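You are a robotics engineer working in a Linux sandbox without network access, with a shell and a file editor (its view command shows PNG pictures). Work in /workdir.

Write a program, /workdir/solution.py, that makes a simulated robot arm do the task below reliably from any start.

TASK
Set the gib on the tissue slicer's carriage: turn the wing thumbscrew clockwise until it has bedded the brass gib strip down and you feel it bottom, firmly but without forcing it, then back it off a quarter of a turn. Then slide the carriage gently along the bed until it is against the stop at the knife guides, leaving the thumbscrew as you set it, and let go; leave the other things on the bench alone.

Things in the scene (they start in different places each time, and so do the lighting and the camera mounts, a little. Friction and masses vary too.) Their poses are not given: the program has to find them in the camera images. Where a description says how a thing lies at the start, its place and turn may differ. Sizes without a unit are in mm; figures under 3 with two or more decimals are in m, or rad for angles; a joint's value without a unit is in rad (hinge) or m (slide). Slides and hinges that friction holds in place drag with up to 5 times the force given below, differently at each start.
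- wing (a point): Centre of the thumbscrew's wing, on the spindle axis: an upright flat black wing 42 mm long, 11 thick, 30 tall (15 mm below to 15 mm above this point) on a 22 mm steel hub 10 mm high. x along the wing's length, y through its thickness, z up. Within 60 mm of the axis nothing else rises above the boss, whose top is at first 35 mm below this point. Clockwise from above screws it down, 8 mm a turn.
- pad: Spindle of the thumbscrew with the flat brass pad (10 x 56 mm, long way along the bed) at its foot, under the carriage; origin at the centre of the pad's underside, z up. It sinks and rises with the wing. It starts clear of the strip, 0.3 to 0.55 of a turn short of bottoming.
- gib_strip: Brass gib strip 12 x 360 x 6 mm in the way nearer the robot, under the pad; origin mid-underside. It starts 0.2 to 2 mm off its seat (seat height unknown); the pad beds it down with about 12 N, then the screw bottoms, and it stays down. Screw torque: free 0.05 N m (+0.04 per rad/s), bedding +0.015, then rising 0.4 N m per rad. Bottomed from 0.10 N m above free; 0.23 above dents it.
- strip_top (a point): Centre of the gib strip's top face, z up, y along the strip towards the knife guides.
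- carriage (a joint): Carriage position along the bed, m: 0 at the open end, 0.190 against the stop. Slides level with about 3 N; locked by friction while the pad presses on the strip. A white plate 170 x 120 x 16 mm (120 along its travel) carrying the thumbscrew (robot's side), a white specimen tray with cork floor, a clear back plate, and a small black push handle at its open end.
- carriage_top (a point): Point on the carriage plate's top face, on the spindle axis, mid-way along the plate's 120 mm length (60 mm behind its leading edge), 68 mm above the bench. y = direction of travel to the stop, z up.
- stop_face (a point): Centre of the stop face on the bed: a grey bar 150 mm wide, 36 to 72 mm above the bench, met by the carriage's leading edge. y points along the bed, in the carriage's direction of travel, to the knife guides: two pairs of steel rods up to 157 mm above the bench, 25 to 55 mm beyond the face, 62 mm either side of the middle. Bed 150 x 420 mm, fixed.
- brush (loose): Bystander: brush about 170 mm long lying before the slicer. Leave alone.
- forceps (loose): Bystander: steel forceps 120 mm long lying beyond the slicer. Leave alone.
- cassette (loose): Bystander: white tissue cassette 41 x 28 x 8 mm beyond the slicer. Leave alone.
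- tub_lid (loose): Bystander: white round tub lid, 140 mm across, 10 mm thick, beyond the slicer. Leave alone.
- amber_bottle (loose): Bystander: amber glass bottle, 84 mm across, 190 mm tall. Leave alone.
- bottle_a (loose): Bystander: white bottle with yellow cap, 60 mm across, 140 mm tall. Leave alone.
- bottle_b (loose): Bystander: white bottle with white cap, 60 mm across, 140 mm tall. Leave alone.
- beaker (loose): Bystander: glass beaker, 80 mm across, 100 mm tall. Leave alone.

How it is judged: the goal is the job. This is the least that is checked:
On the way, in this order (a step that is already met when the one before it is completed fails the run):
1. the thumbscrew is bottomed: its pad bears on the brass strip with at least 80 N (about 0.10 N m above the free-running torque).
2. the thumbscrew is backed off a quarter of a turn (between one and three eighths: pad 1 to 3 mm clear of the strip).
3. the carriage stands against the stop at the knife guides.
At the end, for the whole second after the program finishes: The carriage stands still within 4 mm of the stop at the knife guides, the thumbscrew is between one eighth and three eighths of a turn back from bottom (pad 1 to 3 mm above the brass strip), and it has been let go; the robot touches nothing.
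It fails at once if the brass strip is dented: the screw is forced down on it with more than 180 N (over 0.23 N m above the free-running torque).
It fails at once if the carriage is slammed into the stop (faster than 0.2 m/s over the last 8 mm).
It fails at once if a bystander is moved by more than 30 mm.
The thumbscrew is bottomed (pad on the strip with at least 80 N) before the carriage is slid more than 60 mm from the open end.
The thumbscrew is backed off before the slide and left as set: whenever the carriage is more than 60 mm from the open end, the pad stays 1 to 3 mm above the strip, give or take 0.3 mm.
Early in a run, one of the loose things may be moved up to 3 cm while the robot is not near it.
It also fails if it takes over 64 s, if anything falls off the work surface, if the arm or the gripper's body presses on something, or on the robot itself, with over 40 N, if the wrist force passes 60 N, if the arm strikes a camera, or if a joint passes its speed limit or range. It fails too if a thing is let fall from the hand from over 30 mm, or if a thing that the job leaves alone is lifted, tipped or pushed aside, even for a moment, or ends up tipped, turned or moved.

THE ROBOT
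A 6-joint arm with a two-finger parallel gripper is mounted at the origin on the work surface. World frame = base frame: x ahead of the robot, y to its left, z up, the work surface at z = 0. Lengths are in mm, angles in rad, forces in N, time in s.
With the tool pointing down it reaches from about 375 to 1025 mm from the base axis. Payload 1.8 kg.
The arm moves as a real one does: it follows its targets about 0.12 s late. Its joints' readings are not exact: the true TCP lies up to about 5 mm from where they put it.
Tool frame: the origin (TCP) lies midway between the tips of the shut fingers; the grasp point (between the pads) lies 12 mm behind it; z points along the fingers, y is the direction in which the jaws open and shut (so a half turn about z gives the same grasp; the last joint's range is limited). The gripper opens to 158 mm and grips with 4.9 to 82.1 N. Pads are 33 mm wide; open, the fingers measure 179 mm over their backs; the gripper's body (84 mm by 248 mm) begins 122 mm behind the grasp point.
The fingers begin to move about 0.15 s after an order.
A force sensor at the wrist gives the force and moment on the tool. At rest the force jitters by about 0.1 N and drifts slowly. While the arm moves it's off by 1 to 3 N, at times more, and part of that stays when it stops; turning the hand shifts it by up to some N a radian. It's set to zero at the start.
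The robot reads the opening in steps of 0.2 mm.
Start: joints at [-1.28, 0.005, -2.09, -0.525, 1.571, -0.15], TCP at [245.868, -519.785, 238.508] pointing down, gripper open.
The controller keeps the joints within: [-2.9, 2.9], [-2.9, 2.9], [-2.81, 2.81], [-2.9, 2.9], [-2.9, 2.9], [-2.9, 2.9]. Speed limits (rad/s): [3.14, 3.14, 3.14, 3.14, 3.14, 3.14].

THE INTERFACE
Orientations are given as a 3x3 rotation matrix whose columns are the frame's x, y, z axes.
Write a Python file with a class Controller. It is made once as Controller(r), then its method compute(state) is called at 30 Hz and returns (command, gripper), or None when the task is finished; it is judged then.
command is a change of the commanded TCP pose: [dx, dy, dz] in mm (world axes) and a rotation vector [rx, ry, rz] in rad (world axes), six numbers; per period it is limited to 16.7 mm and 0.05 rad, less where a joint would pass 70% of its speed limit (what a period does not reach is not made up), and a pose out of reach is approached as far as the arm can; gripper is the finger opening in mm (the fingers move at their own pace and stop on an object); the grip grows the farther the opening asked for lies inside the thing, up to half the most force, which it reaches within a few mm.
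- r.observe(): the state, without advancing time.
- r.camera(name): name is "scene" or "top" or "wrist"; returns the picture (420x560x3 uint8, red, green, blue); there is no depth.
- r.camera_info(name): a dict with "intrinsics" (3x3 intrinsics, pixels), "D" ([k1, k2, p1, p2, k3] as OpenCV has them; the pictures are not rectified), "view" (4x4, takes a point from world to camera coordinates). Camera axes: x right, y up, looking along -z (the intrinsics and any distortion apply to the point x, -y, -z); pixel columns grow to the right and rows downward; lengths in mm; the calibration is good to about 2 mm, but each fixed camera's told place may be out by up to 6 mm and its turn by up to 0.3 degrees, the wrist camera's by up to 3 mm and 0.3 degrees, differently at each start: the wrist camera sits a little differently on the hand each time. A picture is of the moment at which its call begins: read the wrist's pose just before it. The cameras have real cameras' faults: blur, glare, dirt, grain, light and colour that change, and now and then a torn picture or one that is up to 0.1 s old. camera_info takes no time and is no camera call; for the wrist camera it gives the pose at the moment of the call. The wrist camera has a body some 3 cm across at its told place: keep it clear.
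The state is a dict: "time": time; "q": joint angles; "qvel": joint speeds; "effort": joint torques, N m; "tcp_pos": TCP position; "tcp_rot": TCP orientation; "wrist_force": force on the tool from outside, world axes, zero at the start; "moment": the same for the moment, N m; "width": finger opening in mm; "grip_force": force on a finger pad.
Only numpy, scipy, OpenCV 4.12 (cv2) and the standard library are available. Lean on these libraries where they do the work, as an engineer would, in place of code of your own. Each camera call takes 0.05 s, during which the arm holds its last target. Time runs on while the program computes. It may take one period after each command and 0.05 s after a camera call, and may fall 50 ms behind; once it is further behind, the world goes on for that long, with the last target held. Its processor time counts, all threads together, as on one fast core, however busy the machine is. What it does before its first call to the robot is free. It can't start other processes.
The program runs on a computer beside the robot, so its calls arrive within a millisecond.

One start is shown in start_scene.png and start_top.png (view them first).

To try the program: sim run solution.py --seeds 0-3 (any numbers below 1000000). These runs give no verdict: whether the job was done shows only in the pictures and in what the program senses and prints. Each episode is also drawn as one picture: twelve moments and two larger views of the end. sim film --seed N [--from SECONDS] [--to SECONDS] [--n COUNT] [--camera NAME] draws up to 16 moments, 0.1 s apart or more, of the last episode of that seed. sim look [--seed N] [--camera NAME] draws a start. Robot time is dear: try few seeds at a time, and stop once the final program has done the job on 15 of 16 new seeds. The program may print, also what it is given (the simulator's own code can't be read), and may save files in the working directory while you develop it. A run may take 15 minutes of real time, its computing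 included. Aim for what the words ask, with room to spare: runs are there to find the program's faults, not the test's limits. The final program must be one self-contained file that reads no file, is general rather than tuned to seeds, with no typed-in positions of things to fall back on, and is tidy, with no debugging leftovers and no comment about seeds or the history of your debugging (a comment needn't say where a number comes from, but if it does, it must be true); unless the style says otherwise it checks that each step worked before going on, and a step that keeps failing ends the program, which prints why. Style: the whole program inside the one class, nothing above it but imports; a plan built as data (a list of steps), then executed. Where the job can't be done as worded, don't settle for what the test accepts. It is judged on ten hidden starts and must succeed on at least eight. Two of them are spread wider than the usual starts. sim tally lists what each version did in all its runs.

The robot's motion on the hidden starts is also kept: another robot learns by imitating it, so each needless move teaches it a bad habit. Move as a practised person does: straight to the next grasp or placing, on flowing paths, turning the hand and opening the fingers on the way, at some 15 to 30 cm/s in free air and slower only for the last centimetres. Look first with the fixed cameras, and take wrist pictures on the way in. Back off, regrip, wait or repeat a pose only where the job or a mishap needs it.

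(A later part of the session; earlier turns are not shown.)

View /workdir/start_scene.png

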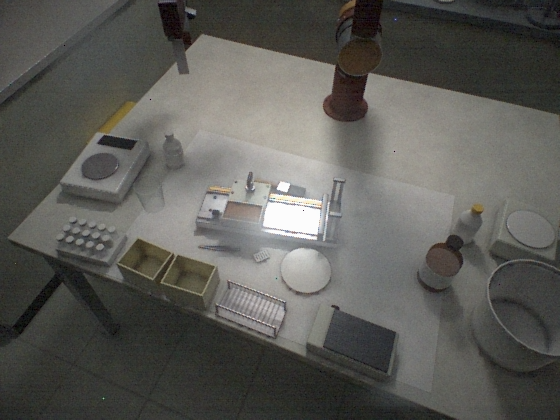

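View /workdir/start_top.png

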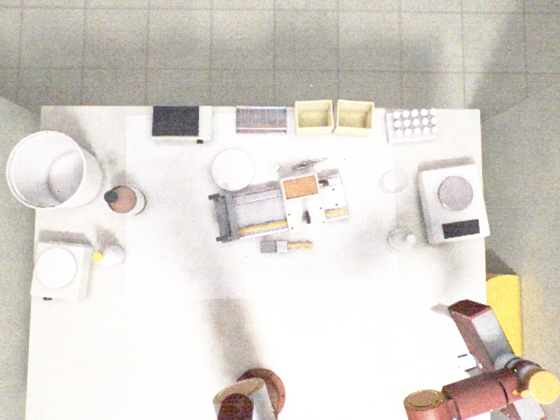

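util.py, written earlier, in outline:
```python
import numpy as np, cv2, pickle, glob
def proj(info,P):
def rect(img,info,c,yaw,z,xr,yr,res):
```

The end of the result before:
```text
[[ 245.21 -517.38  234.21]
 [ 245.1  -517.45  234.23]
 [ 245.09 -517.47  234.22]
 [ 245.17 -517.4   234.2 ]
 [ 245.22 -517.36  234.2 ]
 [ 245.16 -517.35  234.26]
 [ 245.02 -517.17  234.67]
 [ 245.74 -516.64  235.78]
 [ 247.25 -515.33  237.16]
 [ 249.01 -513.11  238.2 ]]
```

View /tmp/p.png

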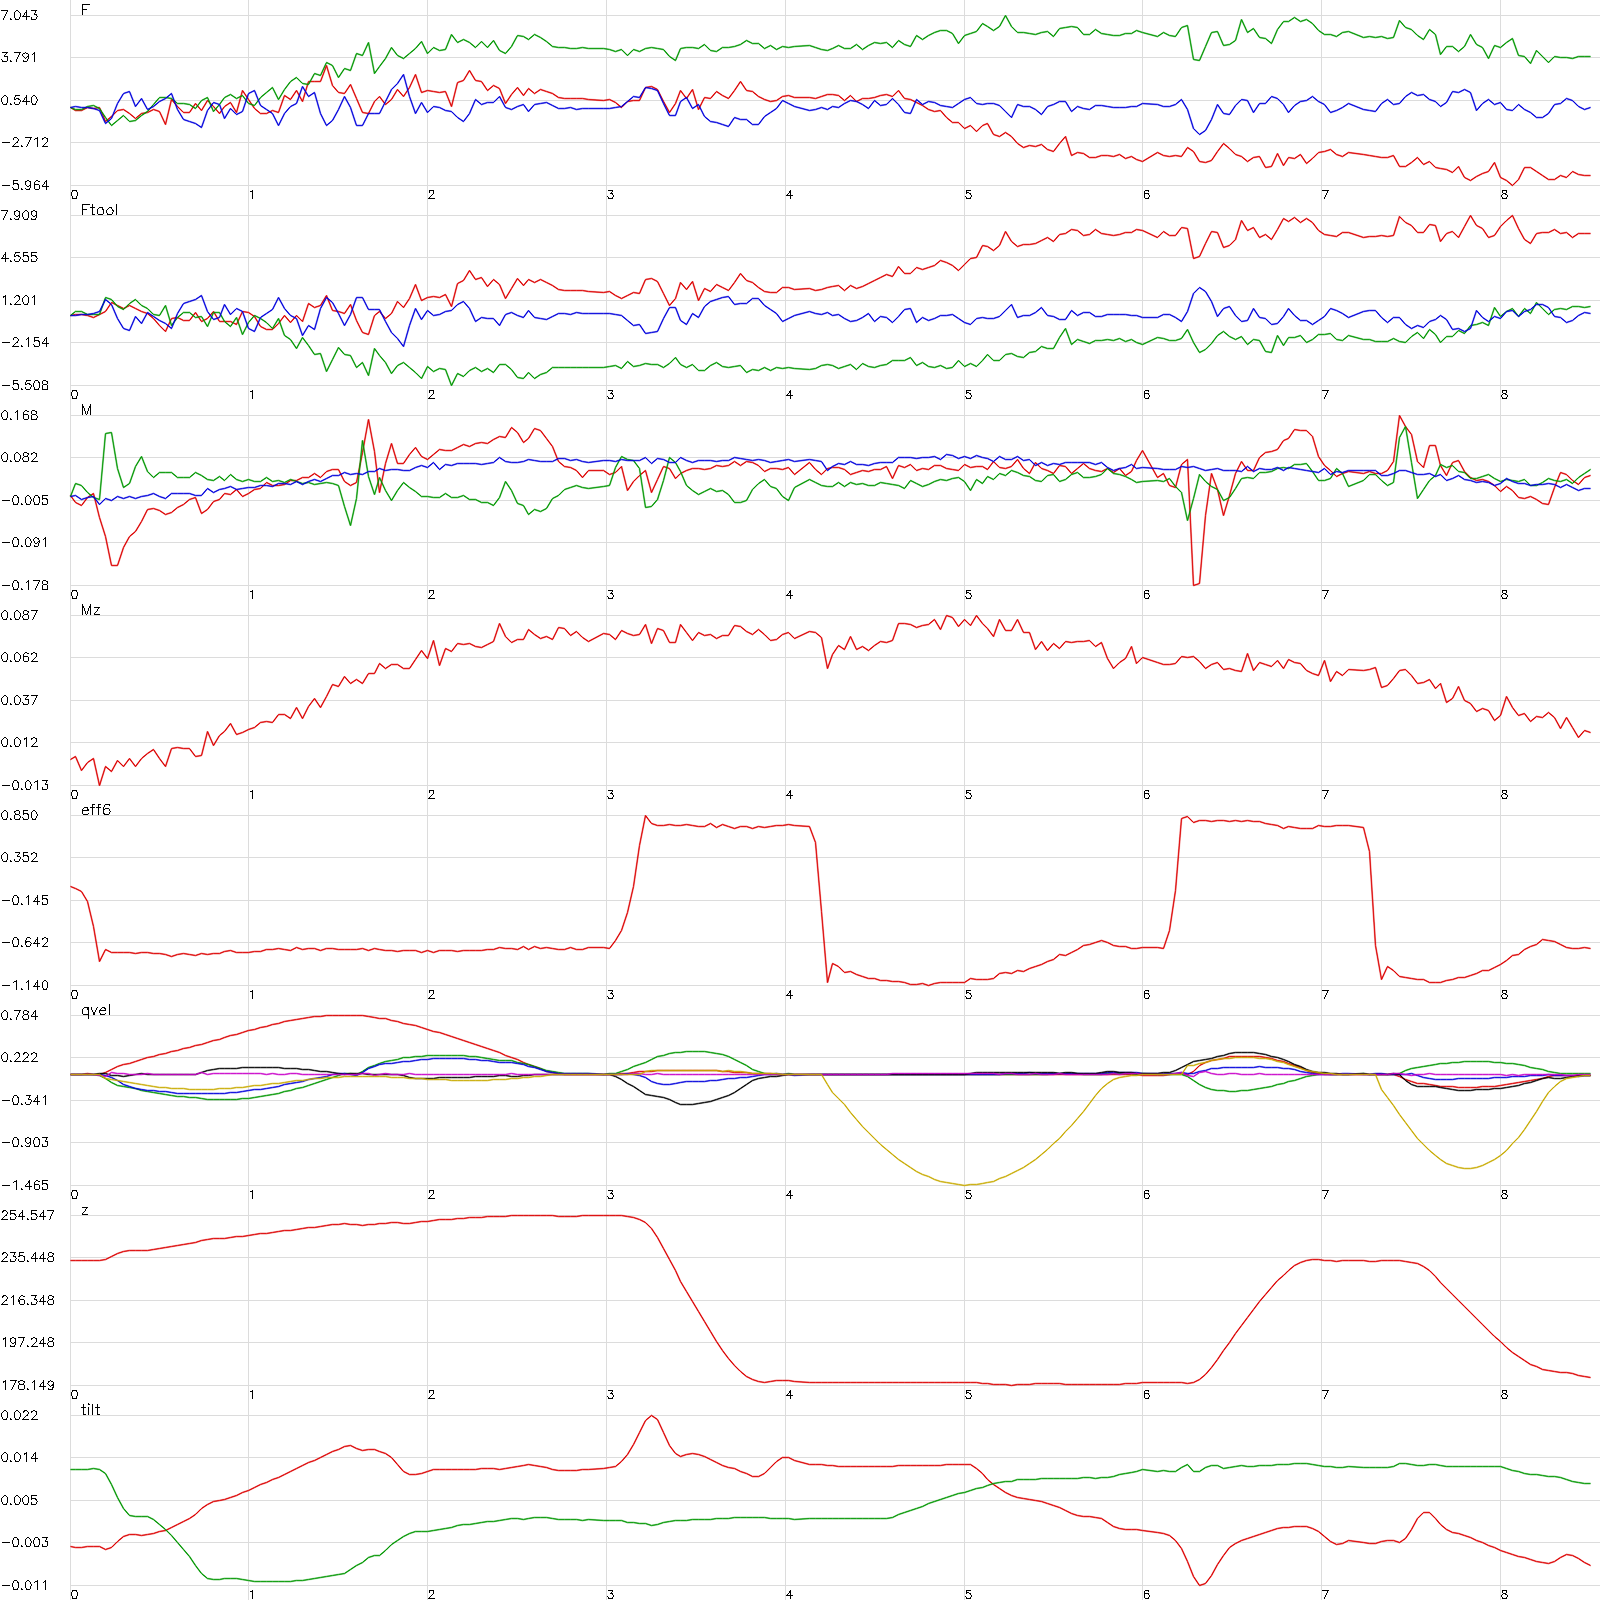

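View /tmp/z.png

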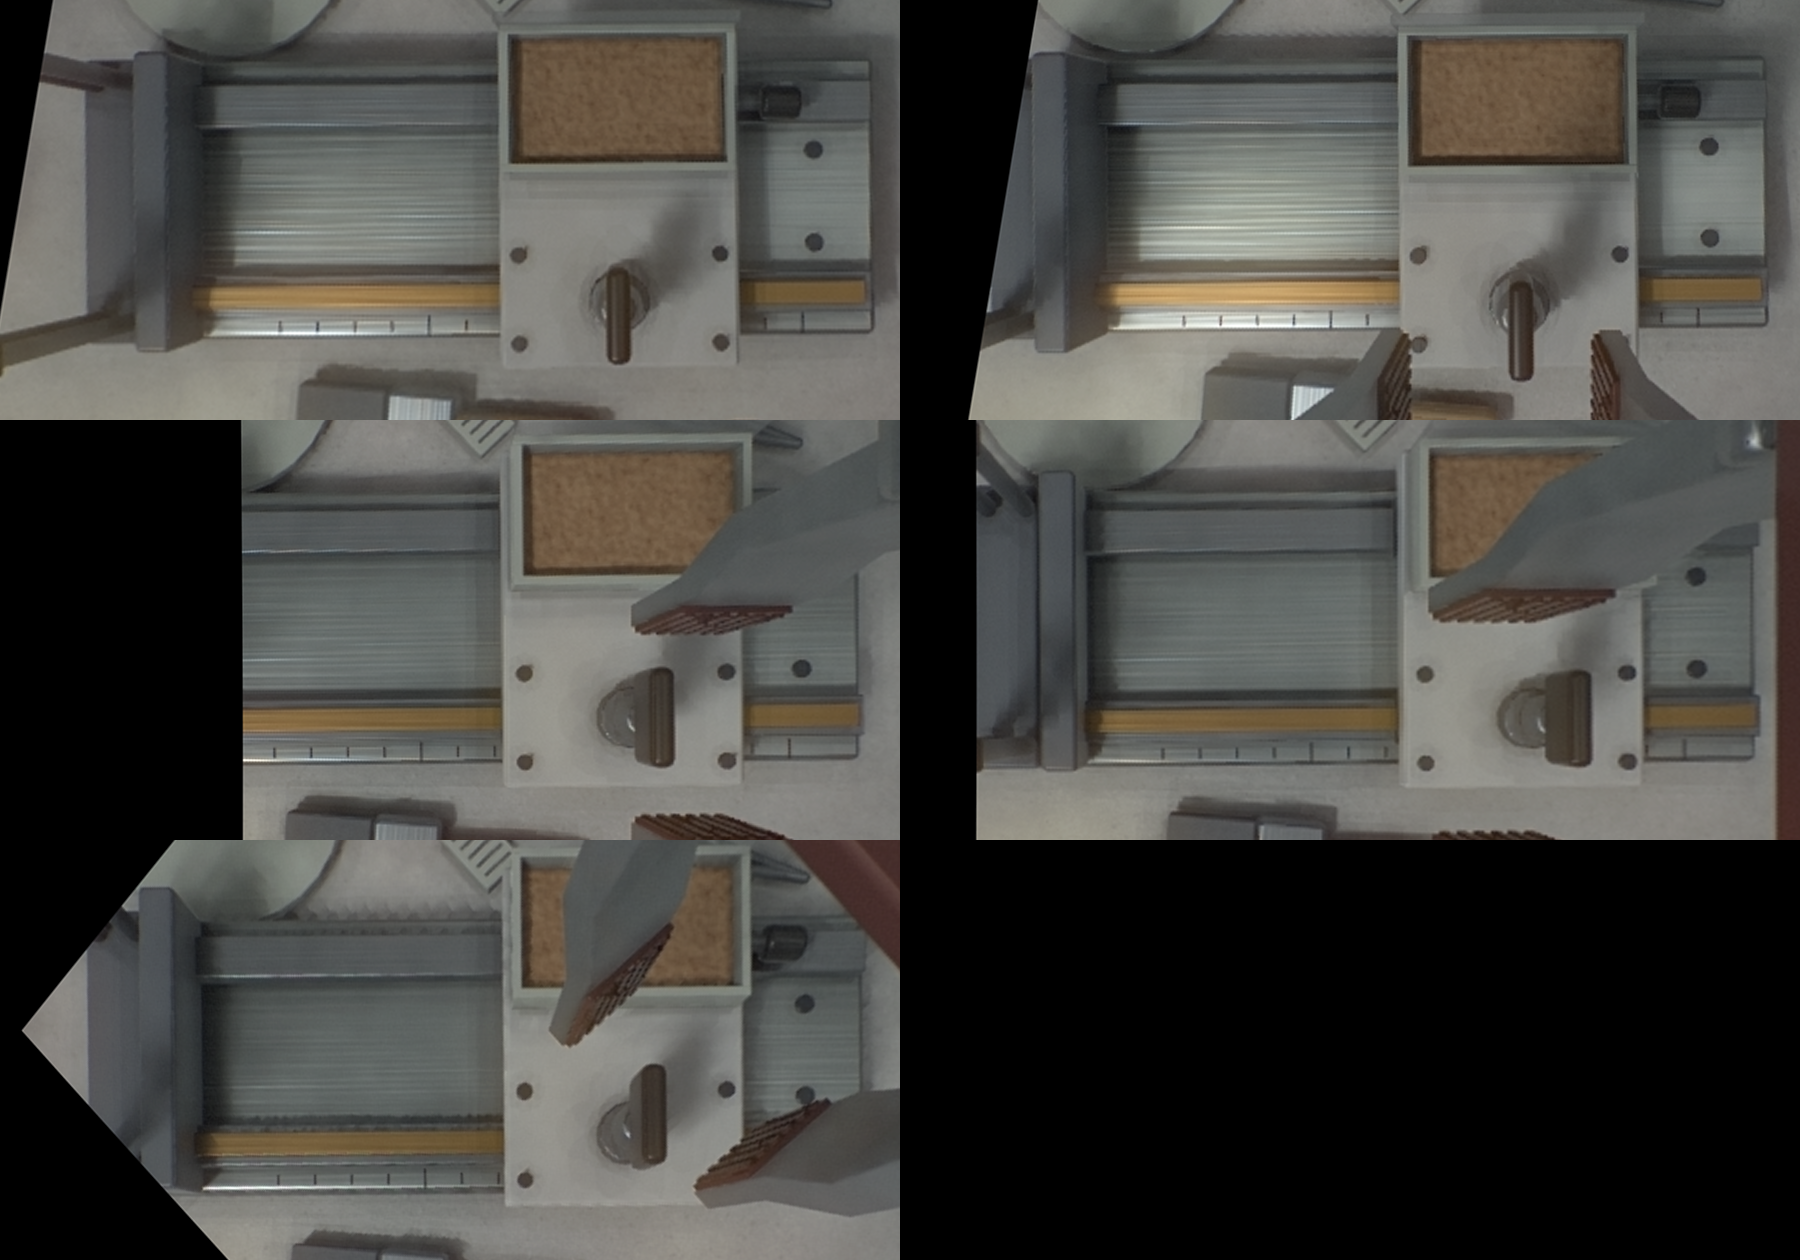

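```bash
cd /workdir; for s in $(seq 12 47); do for c in top scene; do p=$(sim look --seed $s --camera $c | awk '{print $2}'); mv $p L/${c}_$s.png; done; done; cp start_top.png L/top_48.png; cp start_scene.png L/scene_48.png
python3 -c "
from util import *
ims=[cv2.imread(f'L/top_{s}.png')[120:320,120:420] for s in range(12,48)]
cv2.imwrite('/tmp/z.png',np.vstack([np.hstack(ims[i:i+6]) for i in range(0,36,6)]))
log,pics=pickle.load(open('D/p1.pkl','rb'))
o=[]
for z in (100,115,130):
  o.append(np.hstack([rect(p[2],p[1],(564.5,44),0.3,z,(-40,40),(-40,40),.25) for p in pics]))
o=np.vstack(o); o[160::320]=255; o[:,160::320]=255
cv2.imwrite('/tmp/z2.png',o[...,::-1])
"
```

View /tmp/z.png

View /tmp/z2.png

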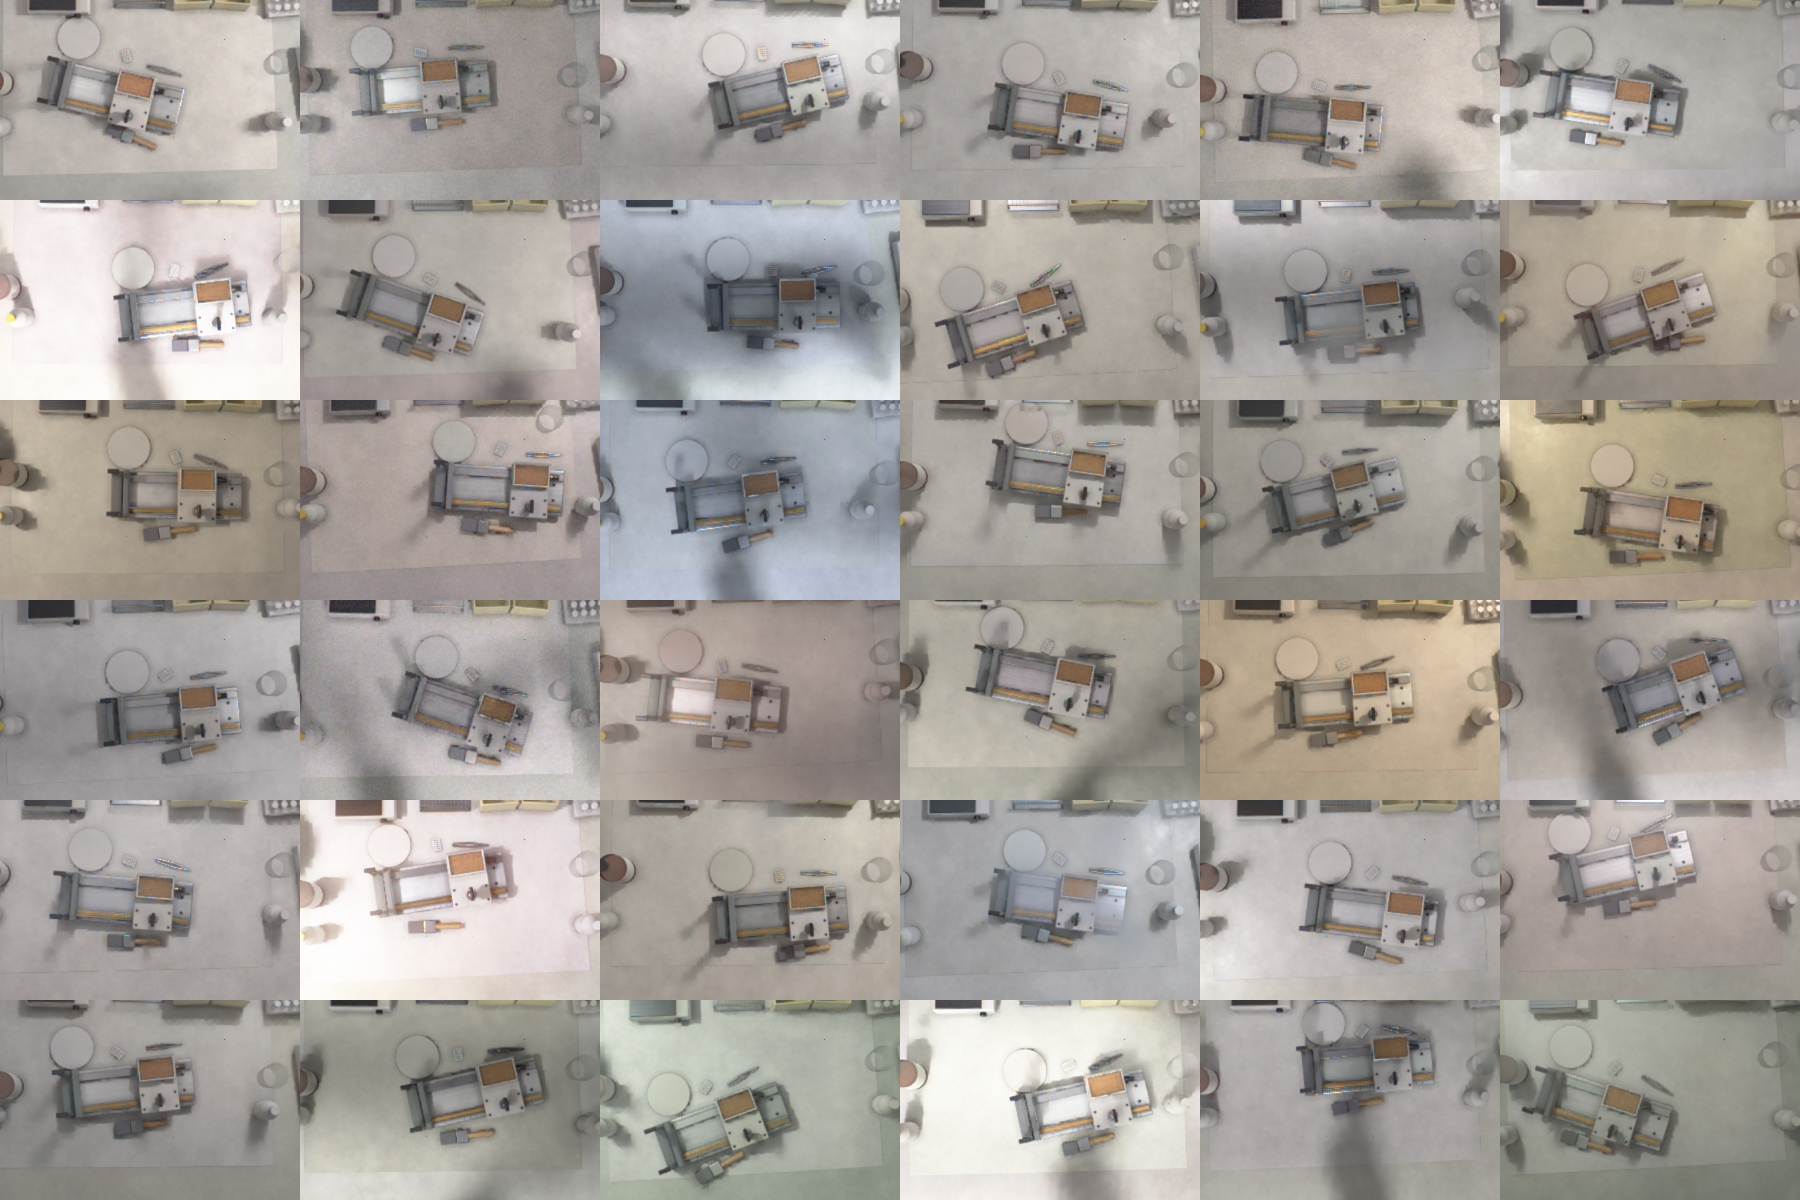

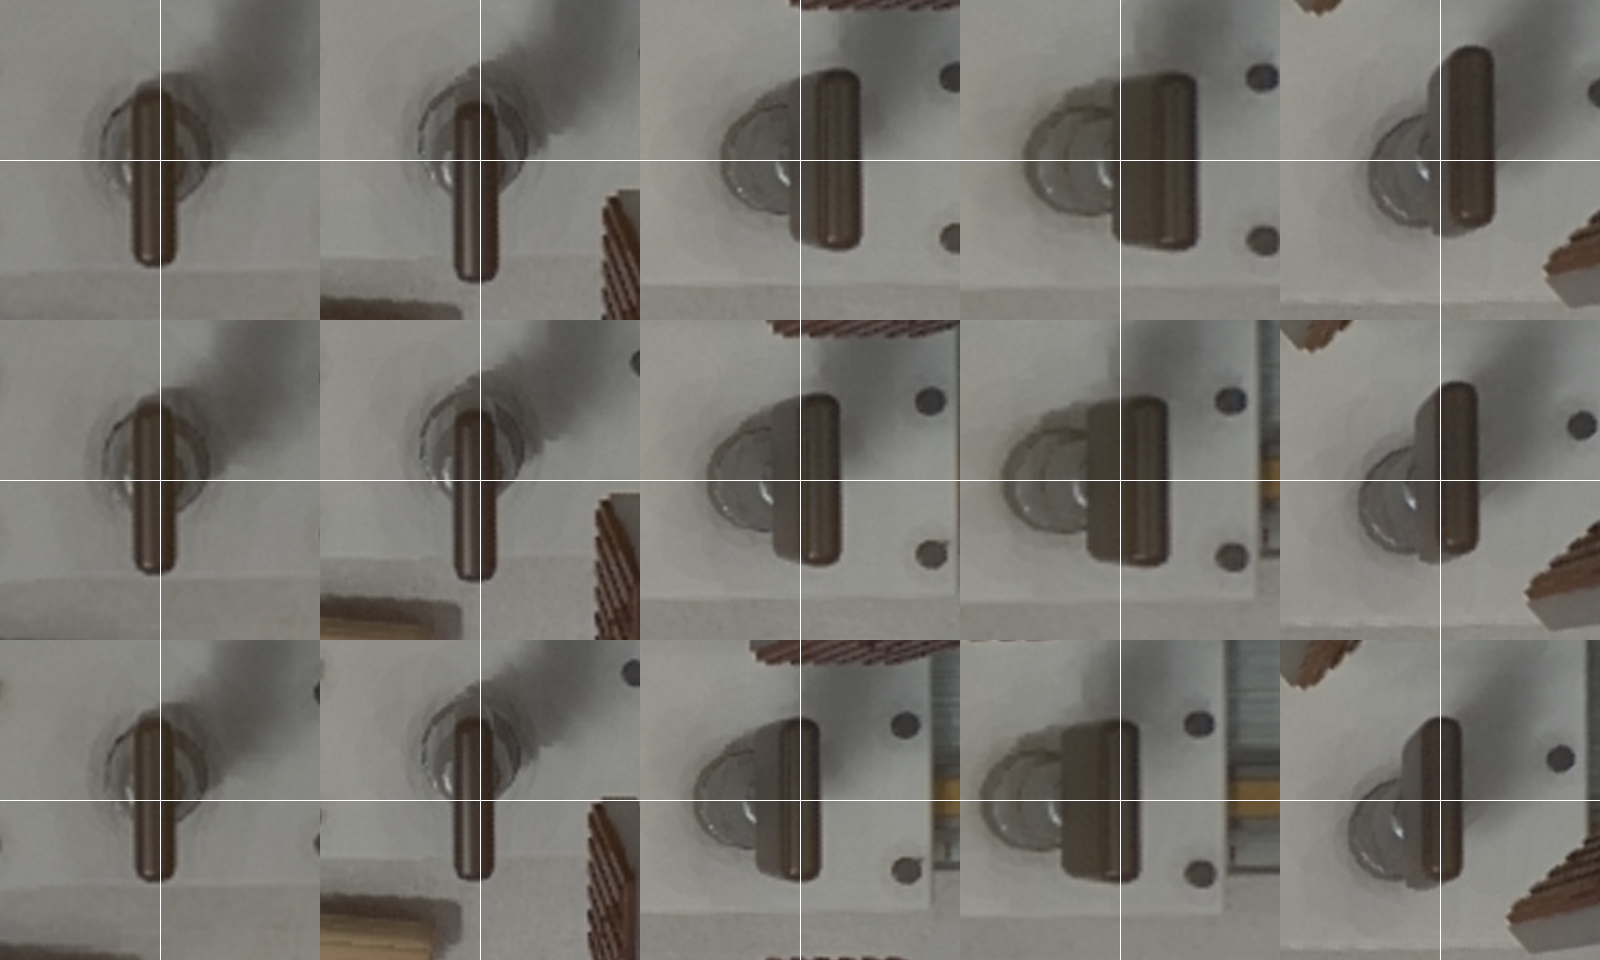

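```bash
cd /workdir; cat > vis.py <<'E'
import cv2
import numpy as np
from scipy.ndimage import map_coordinates
from scipy.optimize import least_squares
from scipy.spatial.transform import Rotation


class V:
    PLATE_Z = 68.0
    SCREW_Z = 70.0
    SCREWS = np.array([[22.0, 50.0], [22.0, -50.0], [-22.0, 50.0], [-22.0, -50.0]])
    STRIP_Z = 42.0
    WING_RISE = 45.0

    @staticmethod
    def rot2(a):
        return np.array([[np.cos(a), -np.sin(a)], [np.sin(a), np.cos(a)]])

    @staticmethod
    def shot(img, info):
        view = np.diag([1.0, -1.0, -1.0]) @ np.asarray(info["view"])[:3]
        rgb = img.astype(np.float32)
        return {"rgb": rgb, "K": np.asarray(info["intrinsics"]), "D": np.asarray(info["D"], float),
                "view": view, "eye": -view[:, :3].T @ view[:, 3]}

    def plan_view(self, shot, origin, yaw, z, xs, ys, res):
        axes = self.rot2(yaw)
        plane = np.zeros((4, 3))
        plane[:2, :2] = axes * res
        plane[:, 2] = [*(origin + axes @ [xs[0], ys[0]]), z, 1.0]
        size = (round((xs[1] - xs[0]) / res) + 1, round((ys[1] - ys[0]) / res) + 1)
        maps = cv2.initUndistortRectifyMap(shot["K"], shot["D"], np.linalg.inv(shot["view"] @ plane),
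                                           np.eye(3), size, cv2.CV_32FC1)
        return cv2.remap(shot["rgb"], *maps, cv2.INTER_LINEAR, borderMode=cv2.BORDER_REPLICATE)

    def cast(self, shot, origin, yaw, z, points):
        eye = (shot["eye"][:2] - origin) @ self.rot2(yaw)
        points = np.asarray(points, float)
        scale = (shot["eye"][2] - z) / (shot["eye"][2] - points[:, 2:])
        return eye + (points[:, :2] - eye) * scale

    @staticmethod
    def paint(canvas, outline, corner, res, value):
        hull = cv2.convexHull(np.round((outline - corner) / res * 16).astype(np.int32))
        cv2.fillConvexPoly(canvas, hull, value, cv2.LINE_8, 4)

    @staticmethod
    def orange(rgb):
        return (rgb[..., 0] - rgb[..., 2]) / (rgb.sum(axis=2) + 30.0)

    @staticmethod
    def dark(rgb, size):
        grey = cv2.GaussianBlur(rgb.mean(axis=2), (0, 0), 0.8) + 5.0
        return 1.0 - grey / cv2.morphologyEx(grey, cv2.MORPH_CLOSE, np.ones((size, size), np.uint8))

    def carriage_pattern(self, shot, origin, yaw, xs, ys, res):
        parts = [(0, 38, 6, 158, self.STRIP_Z, (1, 0)), (51, 0, 85, 60, self.PLATE_Z, (0, 0)),
                 (100, 0, 30, 51, 72, (1, 0)), (0, 0, 12, 8, 112, (0, 1))]
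        parts += [(x, y, 3.5, 3.5, self.SCREW_Z, (0, 1)) for x, y in self.SCREWS]
        size = (round((xs[1] - xs[0]) / res) + 1, round((ys[1] - ys[0]) / res) + 1)
        canvas = np.zeros((size[1] * 4, size[0] * 4, 2), np.float32)
        for x, y, dx, dy, z, value in parts:
            box = [(x + i * dx, y + j * dy, z) for i in (-1, 1) for j in (-1, 1)]
            self.paint(canvas, self.cast(shot, origin, yaw, self.PLATE_Z, box) + 0.375 * res, (xs[0], ys[0]), res / 4, value)
        return cv2.GaussianBlur(cv2.resize(canvas, size, interpolation=cv2.INTER_AREA), (0, 0), 2.5 / res)

    def match_carriage(self, shot, origin, yaws, reach, res):
        xs, ys = np.array([-36.0, 144.0]), np.array([-108.0, 180.0])
        best = (-1.0, None, None)
        for yaw in yaws:
            rgb = self.plan_view(shot, origin, yaw, self.PLATE_Z, xs + [-reach, reach], ys + [-reach, reach], res)
            pattern = self.carriage_pattern(shot, origin, yaw, xs, ys, res)
            score = (0.7 * cv2.matchTemplate(self.orange(rgb), pattern[..., 0].copy(), cv2.TM_CCOEFF_NORMED)
                     + 0.3 * cv2.matchTemplate(self.dark(rgb, int(30 / res) | 1), pattern[..., 1].copy(), cv2.TM_CCOEFF_NORMED))
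            _, peak, _, at = cv2.minMaxLoc(score)
            if peak > best[0]:
                best = (peak, origin + self.rot2(yaw) @ (np.array(at) * res - reach), yaw)
        return best

    def wing_heading(self, shot, axis, z, headings, slack, res):
        half = 30.0
        rgb = self.plan_view(shot, axis, 0.0, z, (-half - slack, half + slack), (-half - slack, half + slack), res)
        darkness = -np.log(rgb.mean(axis=2) + 5.0)
        outline = np.array([(i * x, j * y) for i in (-1, 1) for j in (-1, 1) for x, y in ((20.7, 2.5), (18.0, 5.3))])
        n = round(2 * half / res) + 1
        scores = []
        for a in headings:
            rim = outline @ self.rot2(a).T
            solid = np.vstack([np.c_[rim, np.full(8, z + dz)] for dz in (-13.0, 13.0)])
            mask = np.zeros((n * 2, n * 2), np.float32)
            self.paint(mask, self.cast(shot, axis, 0.0, z, solid) + res / 4, (-half, -half), res / 2, 1.0)
            mask = cv2.resize(mask, (n, n), interpolation=cv2.INTER_AREA)
            edge = cv2.GaussianBlur(mask, (0, 0), 0.7) - cv2.GaussianBlur(mask, (0, 0), 3.0)
            scores.append(cv2.matchTemplate(darkness, edge / np.linalg.norm(edge), cv2.TM_CCORR).max())
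        return np.array(scores)

    def stop_gap(self, shot, axis, yaw):
        rgb = self.plan_view(shot, axis, yaw, self.STRIP_Z, (-16, 16), (-190, 280), 1.0)
        colour = self.orange(rgb)
        brass = colour[:, 12:21].mean(axis=1) - (colour[:, :6].mean(axis=1) + colour[:, -6:].mean(axis=1)) / 2
        return brass
E
cat > t1.py <<'E'
from util import *
from vis import V
import time,sys
cv2.setNumThreads(1)
v=V(); d=pickle.load(open(sorted(glob.glob('D/p0*'))[1],'rb'))
cam=sys.argv[1]; o=[]; B=[]
for s in range(49):
    img=cv2.imread(f'L/{cam}_{s}.png')[...,::-1]; info=d[cam+'_info']
    t=time.time(); sh=v.shot(img,info)
    c0,p,y=v.match_carriage(sh,np.array([600.,0]),np.radians(np.arange(-60,61,8)),360,6.)
    t1=time.time()
    c,p,y=v.match_carriage(sh,p,y+np.radians(np.arange(-6,6.1,1.5)),20,2.)
    hs=y+np.radians(np.arange(-90,90,5)); sc=v.wing_heading(sh,p,115,hs,4,2.); a=hs[sc.argmax()]
    B.append(v.stop_gap(sh,p,y))
    print(s,'%.2f %.2f'%(c0,c),p.round(),'yaw %.1f wing %.0f  sc %.2f t %.3f %.3f'%(np.degrees(y),np.degrees(a-y),sc.max(),t1-t,time.time()-t1))
    im=rect(img,info,p,y,115,(-50,140),(-130,130),1.); im=cv2.normalize(im,None,0,255,cv2.NORM_MINMAX)
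    e=np.array([-np.sin(a-y),-np.cos(a-y)])
    for k in(-1,1): cv2.line(im,tuple((np.array([130,140])+k*24*e).astype(int)),tuple((np.array([130,140])+k*44*e).astype(int)),(255,0,0))
    o.append(im)
cv2.imwrite('/tmp/z.png',np.vstack([np.hstack(o[i:i+7]) for i in range(0,49,7)])[...,::-1])
cv2.imwrite('/tmp/z2.png',cv2.resize(np.clip(np.array(B)*800+60,0,255).astype(np.uint8),None,fx=3,fy=10,interpolation=0))
E
python3 t1.py scene | awk 'NR%2'; cp /tmp/z.png /tmp/zs.png; python3 t1.py top
```

View /tmp/z.png

View /tmp/z2.png

```text
0 0.61 0.62 [463.   2.] yaw 15.0 wing 0  sc 9.13 t 0.056 0.046
2 0.63 0.67 [422. -90.] yaw -15.5 wing 0  sc 8.72 t 0.038 0.038
4 0.56 0.55 [ 432. -187.] yaw -10.0 wing 0  sc 8.48 t 0.034 0.035
6 0.62 0.60 [465. -45.] yaw -4.0 wing 5  sc 6.92 t 0.037 0.037
8 0.65 0.63 [511.  -6.] yaw 10.5 wing 10  sc 7.56 t 0.034 0.036
10 0.58 0.59 [ 394. -170.] yaw -2.5 wing 0  sc 7.55 t 0.034 0.037
12 0.67 0.71 [492.  53.] yaw -15.5 wing -20  sc 8.11 t 0.037 0.036
14 0.64 0.64 [ 494. -225.] yaw 13.5 wing 5  sc 10.13 t 0.037 0.038
16 0.69 0.68 [406.  12.] yaw -4.0 wing 0  sc 7.77 t 0.042 0.042
18 0.59 0.61 [ 453. -219.] yaw 7.5 wing 5  sc 8.12 t 0.042 0.036
20 0.63 0.61 [ 444. -203.] yaw 2.5 wing 5  sc 7.60 t 0.036 0.035
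22 0.65 0.63 [462. -98.] yaw 5.5 wing 5  sc 9.23 t 0.043 0.040
24 0.64 0.70 [ 499. -153.] yaw -1.0 wing 5  sc 9.21 t 0.036 0.042
26 0.64 0.64 [487. -46.] yaw 10.5 wing 0  sc 9.08 t 0.045 0.045
28 0.65 0.68 [551. -47.] yaw 15.0 wing 5  sc 10.30 t 0.039 0.041
30 0.68 0.69 [ 477. -185.] yaw 4.0 wing 5  sc 9.65 t 0.039 0.042
32 0.67 0.68 [424.  30.] yaw -5.5 wing 5  sc 8.81 t 0.034 0.038
34 0.65 0.64 [ 471. -109.] yaw 5.5 wing 5  sc 9.23 t 0.039 0.037
36 0.66 0.65 [501. -61.] yaw -2.5 wing 5  sc 9.96 t 0.041 0.041
38 0.60 0.62 [ 441. -195.] yaw 7.0 wing 45  sc 6.81 t 0.038 0.038
40 0.64 0.65 [ 421. -160.] yaw -10.5 wing 5  sc 8.79 t 0.040 0.041
42 0.69 0.68 [490. -68.] yaw 5.5 wing 5  sc 9.25 t 0.038 0.040
44 0.55 0.54 [473.  -3.] yaw 18.0 wing 15  sc 6.54 t 0.036 0.037
46 0.62 0.65 [ 564. -149.] yaw 1.0 wing 5  sc 9.83 t 0.033 0.035
48 0.47 0.48 [ 563. -124.] yaw 10.5 wing 5  sc 5.84 t 0.042 0.039
0 0.61 0.68 [483.   4.] yaw 15.0 wing -5  sc 3.25 t 0.041 0.045
1 0.76 0.80 [563.  38.] yaw 18.5 wing 0  sc 5.32 t 0.040 0.043
2 0.74 0.78 [ 452. -108.] yaw -17.0 wing 0  sc 4.77 t 0.039 0.042
3 0.67 0.77 [ 487. -152.] yaw 0.5 wing 5  sc 5.36 t 0.039 0.040
4 0.66 0.74 [ 417. -182.] yaw -15.0 wing 5  sc 5.44 t 0.038 0.041
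5 0.65 0.79 [ 496. -258.] yaw -0.5 wing 0  sc 5.41 t 0.038 0.040
6 0.68 0.75 [470. -31.] yaw -5.5 wing 0  sc 5.52 t 0.039 0.037
7 0.72 0.79 [ 490. -170.] yaw 7.0 wing 0  sc 6.16 t 0.038 0.041
8 0.69 0.79 [514. -18.] yaw 9.0 wing 0  sc 5.14 t 0.040 0.041
9 0.76 0.78 [ 597. -158.] yaw 12.0 wing 0  sc 5.35 t 0.039 0.038
10 0.70 0.76 [ 465. -153.] yaw -4.0 wing 0  sc 6.09 t 0.036 0.036
11 0.77 0.77 [472. -19.] yaw -18.5 wing 5  sc 4.16 t 0.034 0.037
12 0.75 0.80 [501.  27.] yaw -13.5 wing 0  sc 5.41 t 0.041 0.041
13 0.70 0.75 [543. -16.] yaw 4.0 wing 0  sc 4.21 t 0.041 0.039
14 0.73 0.75 [ 546. -218.] yaw 12.0 wing 0  sc 5.29 t 0.035 0.037
15 0.73 0.77 [ 439. -121.] yaw -10.5 wing 0  sc 5.75 t 0.037 0.041
16 0.67 0.75 [422. -20.] yaw -5.5 wing 5  sc 5.17 t 0.039 0.043
17 0.71 0.76 [481.  26.] yaw -9.0 wing 0  sc 5.60 t 0.043 0.043
18 0.72 0.76 [ 478. -241.] yaw 5.5 wing 0  sc 5.95 t 0.042 0.042
19 0.75 0.77 [432.   1.] yaw -18.5 wing 5  sc 4.60 t 0.039 0.042
20 0.66 0.77 [ 483. -185.] yaw 1.0 wing -5  sc 5.64 t 0.043 0.046
21 0.71 0.80 [458. -26.] yaw 16.5 wing 0  sc 5.75 t 0.044 0.042
22 0.70 0.77 [ 470. -144.] yaw 5.5 wing 0  sc 5.64 t 0.039 0.039
23 0.69 0.75 [ 475. -101.] yaw 17.0 wing 0  sc 4.63 t 0.037 0.041
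24 0.66 0.76 [ 513. -182.] yaw -2.5 wing 0  sc 4.85 t 0.040 0.042
25 0.70 0.73 [ 527. -278.] yaw -5.5 wing 0  sc 5.43 t 0.041 0.039
26 0.71 0.77 [503. -83.] yaw 7.0 wing 0  sc 5.00 t 0.038 0.039
27 0.73 0.79 [ 566. -142.] yaw -9.0 wing 0  sc 6.37 t 0.034 0.036
28 0.75 0.77 [529. -62.] yaw 13.5 wing -5  sc 4.69 t 0.032 0.036
29 0.70 0.79 [ 425. -129.] yaw -9.0 wing 0  sc 5.88 t 0.034 0.036
30 0.73 0.76 [ 457. -194.] yaw 5.5 wing 0  sc 5.85 t 0.037 0.039
31 0.76 0.78 [ 428. -150.] yaw -18.5 wing 5  sc 5.13 t 0.037 0.038
32 0.65 0.71 [483.  18.] yaw -5.5 wing 0  sc 3.56 t 0.034 0.040
33 0.80 0.82 [537. -95.] yaw -12.0 wing 0  sc 6.11 t 0.042 0.040
34 0.74 0.76 [ 505. -107.] yaw 4.0 wing 0  sc 5.73 t 0.036 0.038
35 0.75 0.81 [ 553. -194.] yaw 18.5 wing 0  sc 5.79 t 0.034 0.037
36 0.71 0.78 [491. -46.] yaw -5.5 wing 5  sc 5.07 t 0.043 0.041
37 0.66 0.74 [ 565. -105.] yaw 9.0 wing 5  sc 4.48 t 0.039 0.037
38 0.72 0.78 [ 459. -218.] yaw 2.5 wing 0  sc 6.36 t 0.034 0.035
39 0.70 0.76 [ 491. -115.] yaw -7.5 wing 0  sc 4.49 t 0.031 0.041
40 0.67 0.78 [ 440. -195.] yaw -7.5 wing 0  sc 5.37 t 0.039 0.040
41 0.75 0.74 [625. -58.] yaw 12.0 wing -5  sc 4.23 t 0.040 0.042
42 0.75 0.78 [547. -68.] yaw 5.5 wing -5  sc 5.09 t 0.040 0.041
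43 0.75 0.79 [ 535. -206.] yaw 12.0 wing 0  sc 5.67 t 0.042 0.041
44 0.73 0.78 [446. -33.] yaw 20.0 wing 0  sc 5.31 t 0.040 0.048
45 0.76 0.80 [ 500. -230.] yaw 12.0 wing -5  sc 5.66 t 0.043 0.042
46 0.78 0.79 [ 612. -172.] yaw 4.0 wing 0  sc 6.40 t 0.038 0.039
47 0.73 0.79 [459.  73.] yaw -18.5 wing 5  sc 4.66 t 0.039 0.040
48 0.75 0.79 [ 555. -151.] yaw 10.5 wing 0  sc 5.18 t 0.041 0.040
```

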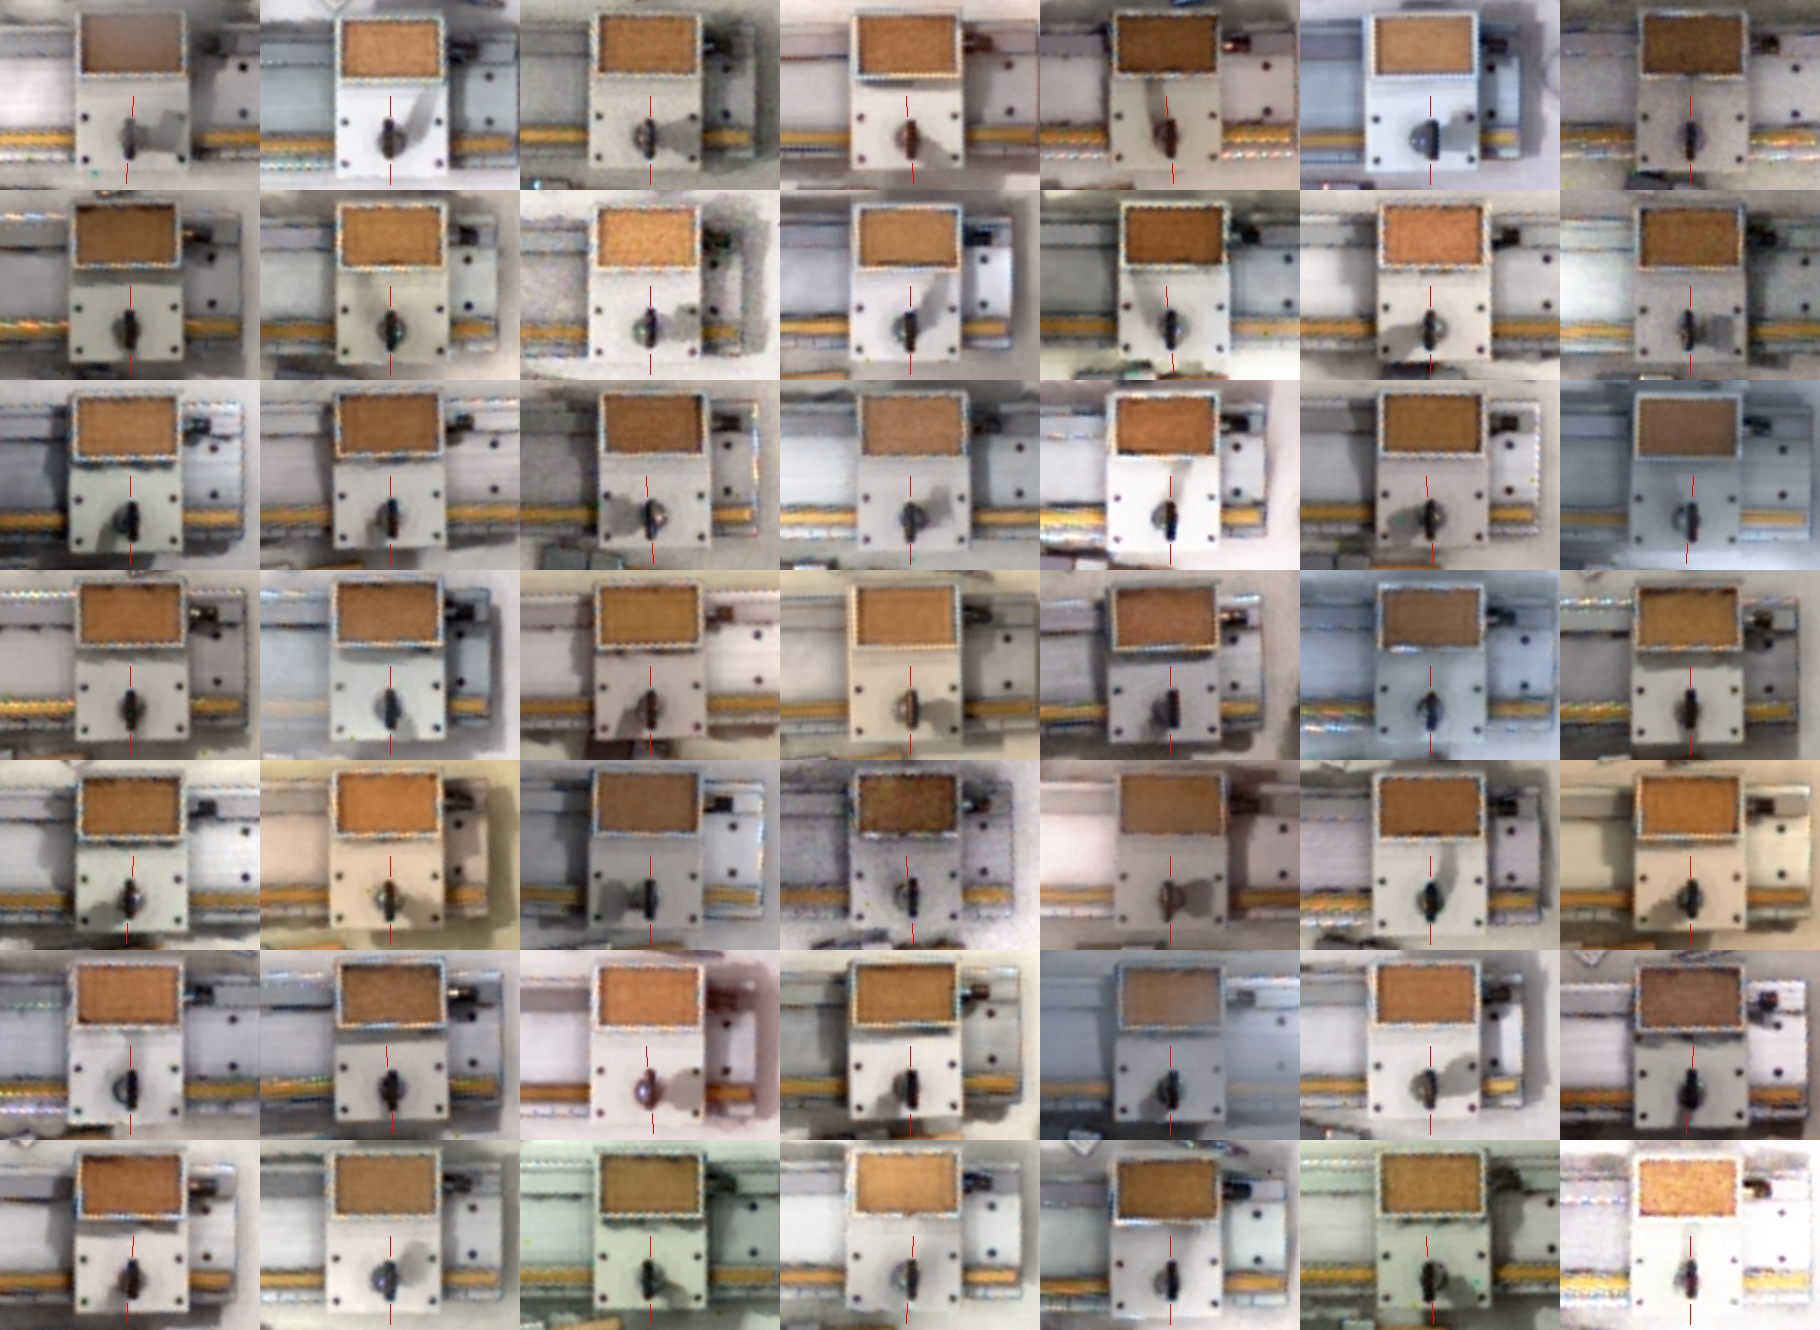

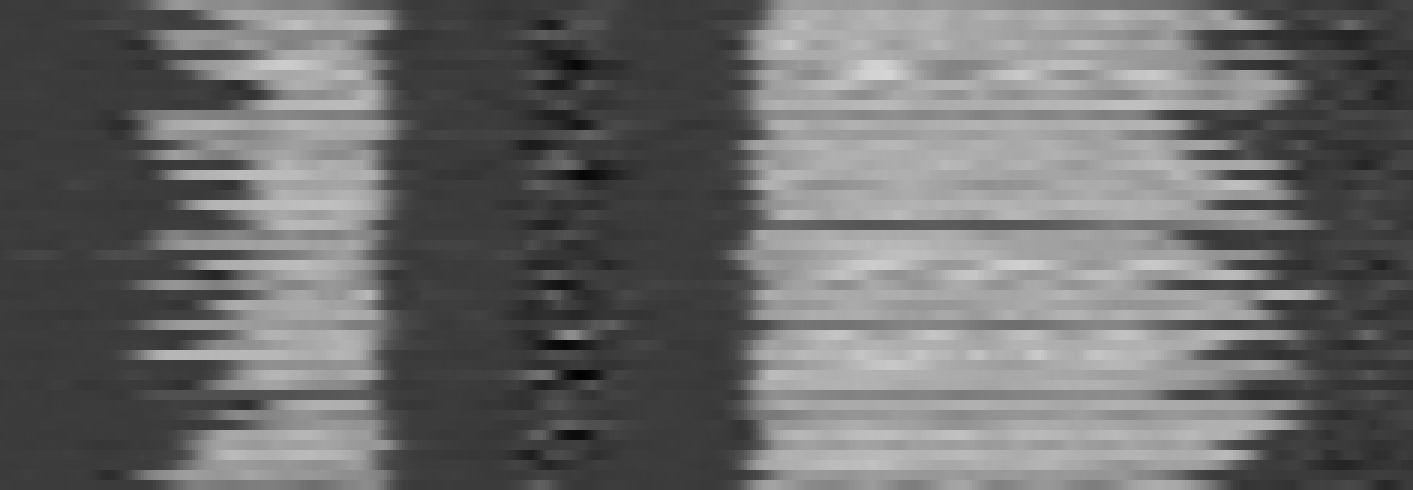

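```bash
cd /workdir; cat >> vis.py <<'E'

    def fit_screws(self, shot, axis, yaw):
        reach, xs, ys = 30, np.array([-32, 32]), np.array([-60, 60])
        rgb = self.plan_view(shot, axis, yaw, self.SCREW_Z, xs + [-reach, reach], ys + [-reach, reach], 1.0)
        dark = self.dark(rgb, 15)
        spots = cv2.GaussianBlur(dark, (0, 0), 2.0) - cv2.GaussianBlur(dark, (0, 0), 5.0)
        corner = np.array([xs[0], ys[0]]) - reach
        wide = np.minimum(cv2.dilate(spots, np.ones((5, 5), np.uint8)), 0.2) + 0.1 * spots
        n = 2 * reach + 1
        votes = sum(wide[j:j + n, i:i + n] for i, j in (self.SCREWS - [xs[0], ys[0]]).astype(int))
        shift = np.array(cv2.minMaxLoc(votes)[3]) - reach
        model, seen = [], []
        for screw in self.SCREWS:
            i, j = (screw + shift - corner).astype(int) - 4
            _, peak, _, (di, dj) = cv2.minMaxLoc(spots[j:j + 9, i:i + 9])
            i, j = i + di - 5, j + dj - 5
            m = cv2.moments(np.maximum(spots[j:j + 11, i:i + 11] - 0.4 * peak, 0))
            if peak > 0.03 and m["m00"] > 0:
                model.append(screw)
                seen.append(corner + [i + m["m10"] / m["m00"], j + m["m01"] / m["m00"]])
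        if len(seen) < 3:
            return None
        fit, inliers = cv2.estimateAffinePartial2D(np.array(model), np.array(seen), ransacReprojThreshold=1.2)
        if fit is None or inliers.sum() < 3:
            return None
        scale = np.hypot(*fit[:, 0])
        eye = shot["eye"]
        centre = eye[:2] + (axis + self.rot2(yaw) @ fit[:, 2] - eye[:2]) / scale
        res=np.array(model)@fit[:,:2].T+fit[:,2]-seen
        return centre, eye[2] - (eye[2] - self.SCREW_Z) / scale, yaw + np.arctan2(fit[1, 0], fit[0, 0]), inliers.sum(),np.abs(res).max(),np.array(seen)
E
cat > t2.py <<'E'
from util import *
from vis import V
import time
np.set_printoptions(precision=2,suppress=True,linewidth=200)
v=V(); log,pics=pickle.load(open('D/p1.pkl','rb'))
for st,info,img in pics:
    t=time.time(); sh=v.shot(img,info); f=v.fit_screws(sh,np.array([563.,38]),np.radians(18.5)); t1=time.time()
    hs=f[2]+np.radians(np.arange(-20,21,2)); sc=v.wing_heading(sh,f[0],f[1]+45,hs,2,1.)
    print(f[:5],np.degrees(f[2]),np.degrees(hs[sc.argmax()]-f[2]),sc.max(),t1-t,time.time()-t1, np.linalg.norm(f[5][0]-f[5][1]),np.linalg.norm(f[5][0]-f[5][2]))
    b=v.stop_gap(sh,f[0],f[2]); on=np.where(np.diff((b>0.06)*1))[0]-190; print(on)
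E
python3 t2.py
```

```text
(array([564.07,  44.88]), np.float64(70.24135313157552), np.float64(0.30764105471651815), np.uint64(4), np.float64(0.1053285398671342)) 17.62653404020972 -1.9999999999999996 7.697547 0.004177093505859375 0.011045694351196289 99.96172682124903 44.208200372583015
[-131  -64   63  227]
(array([563.87,  44.99]), np.float64(68.63051506917031), np.float64(0.3044850277858856), np.uint64(3), np.float64(6.691568594857337)) 17.445707017054847 -1.9999999999999996 8.440229 0.002888917922973633 0.011010885238647461 99.47675034640733 43.98848143973017
[-132  -65   64  226]
(array([565.29,  43.07]), np.float64(70.4845474957026), np.float64(0.3090560220710748), np.uint64(4), np.float64(0.1104593564198666)) 17.707605697774607 0.0 8.003611 0.0026903152465820312 0.010852575302124023 100.02267031315465 44.20578649978261
[-135  -71   59]
(array([564.71,  43.36]), np.float64(71.53432857709038), np.float64(0.3089775440008769), np.uint64(4), np.float64(0.018491232660799994)) 17.703109235567936 1.9999999999999996 8.459349 0.002354145050048828 0.011033773422241211 100.41598665869515 44.165474893818356
[-136  -75   56  225]
(array([566.15,  43.08]), np.float64(70.0082797431665), np.float64(0.3090068805450679), np.uint64(3), np.float64(4.496908606714733)) 17.70479009573558 -1.9999999999999996 7.870728 0.0018851757049560547 0.011108875274658203 100.05825406618781 43.919143974184905
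[-93 -81  59 226]
```

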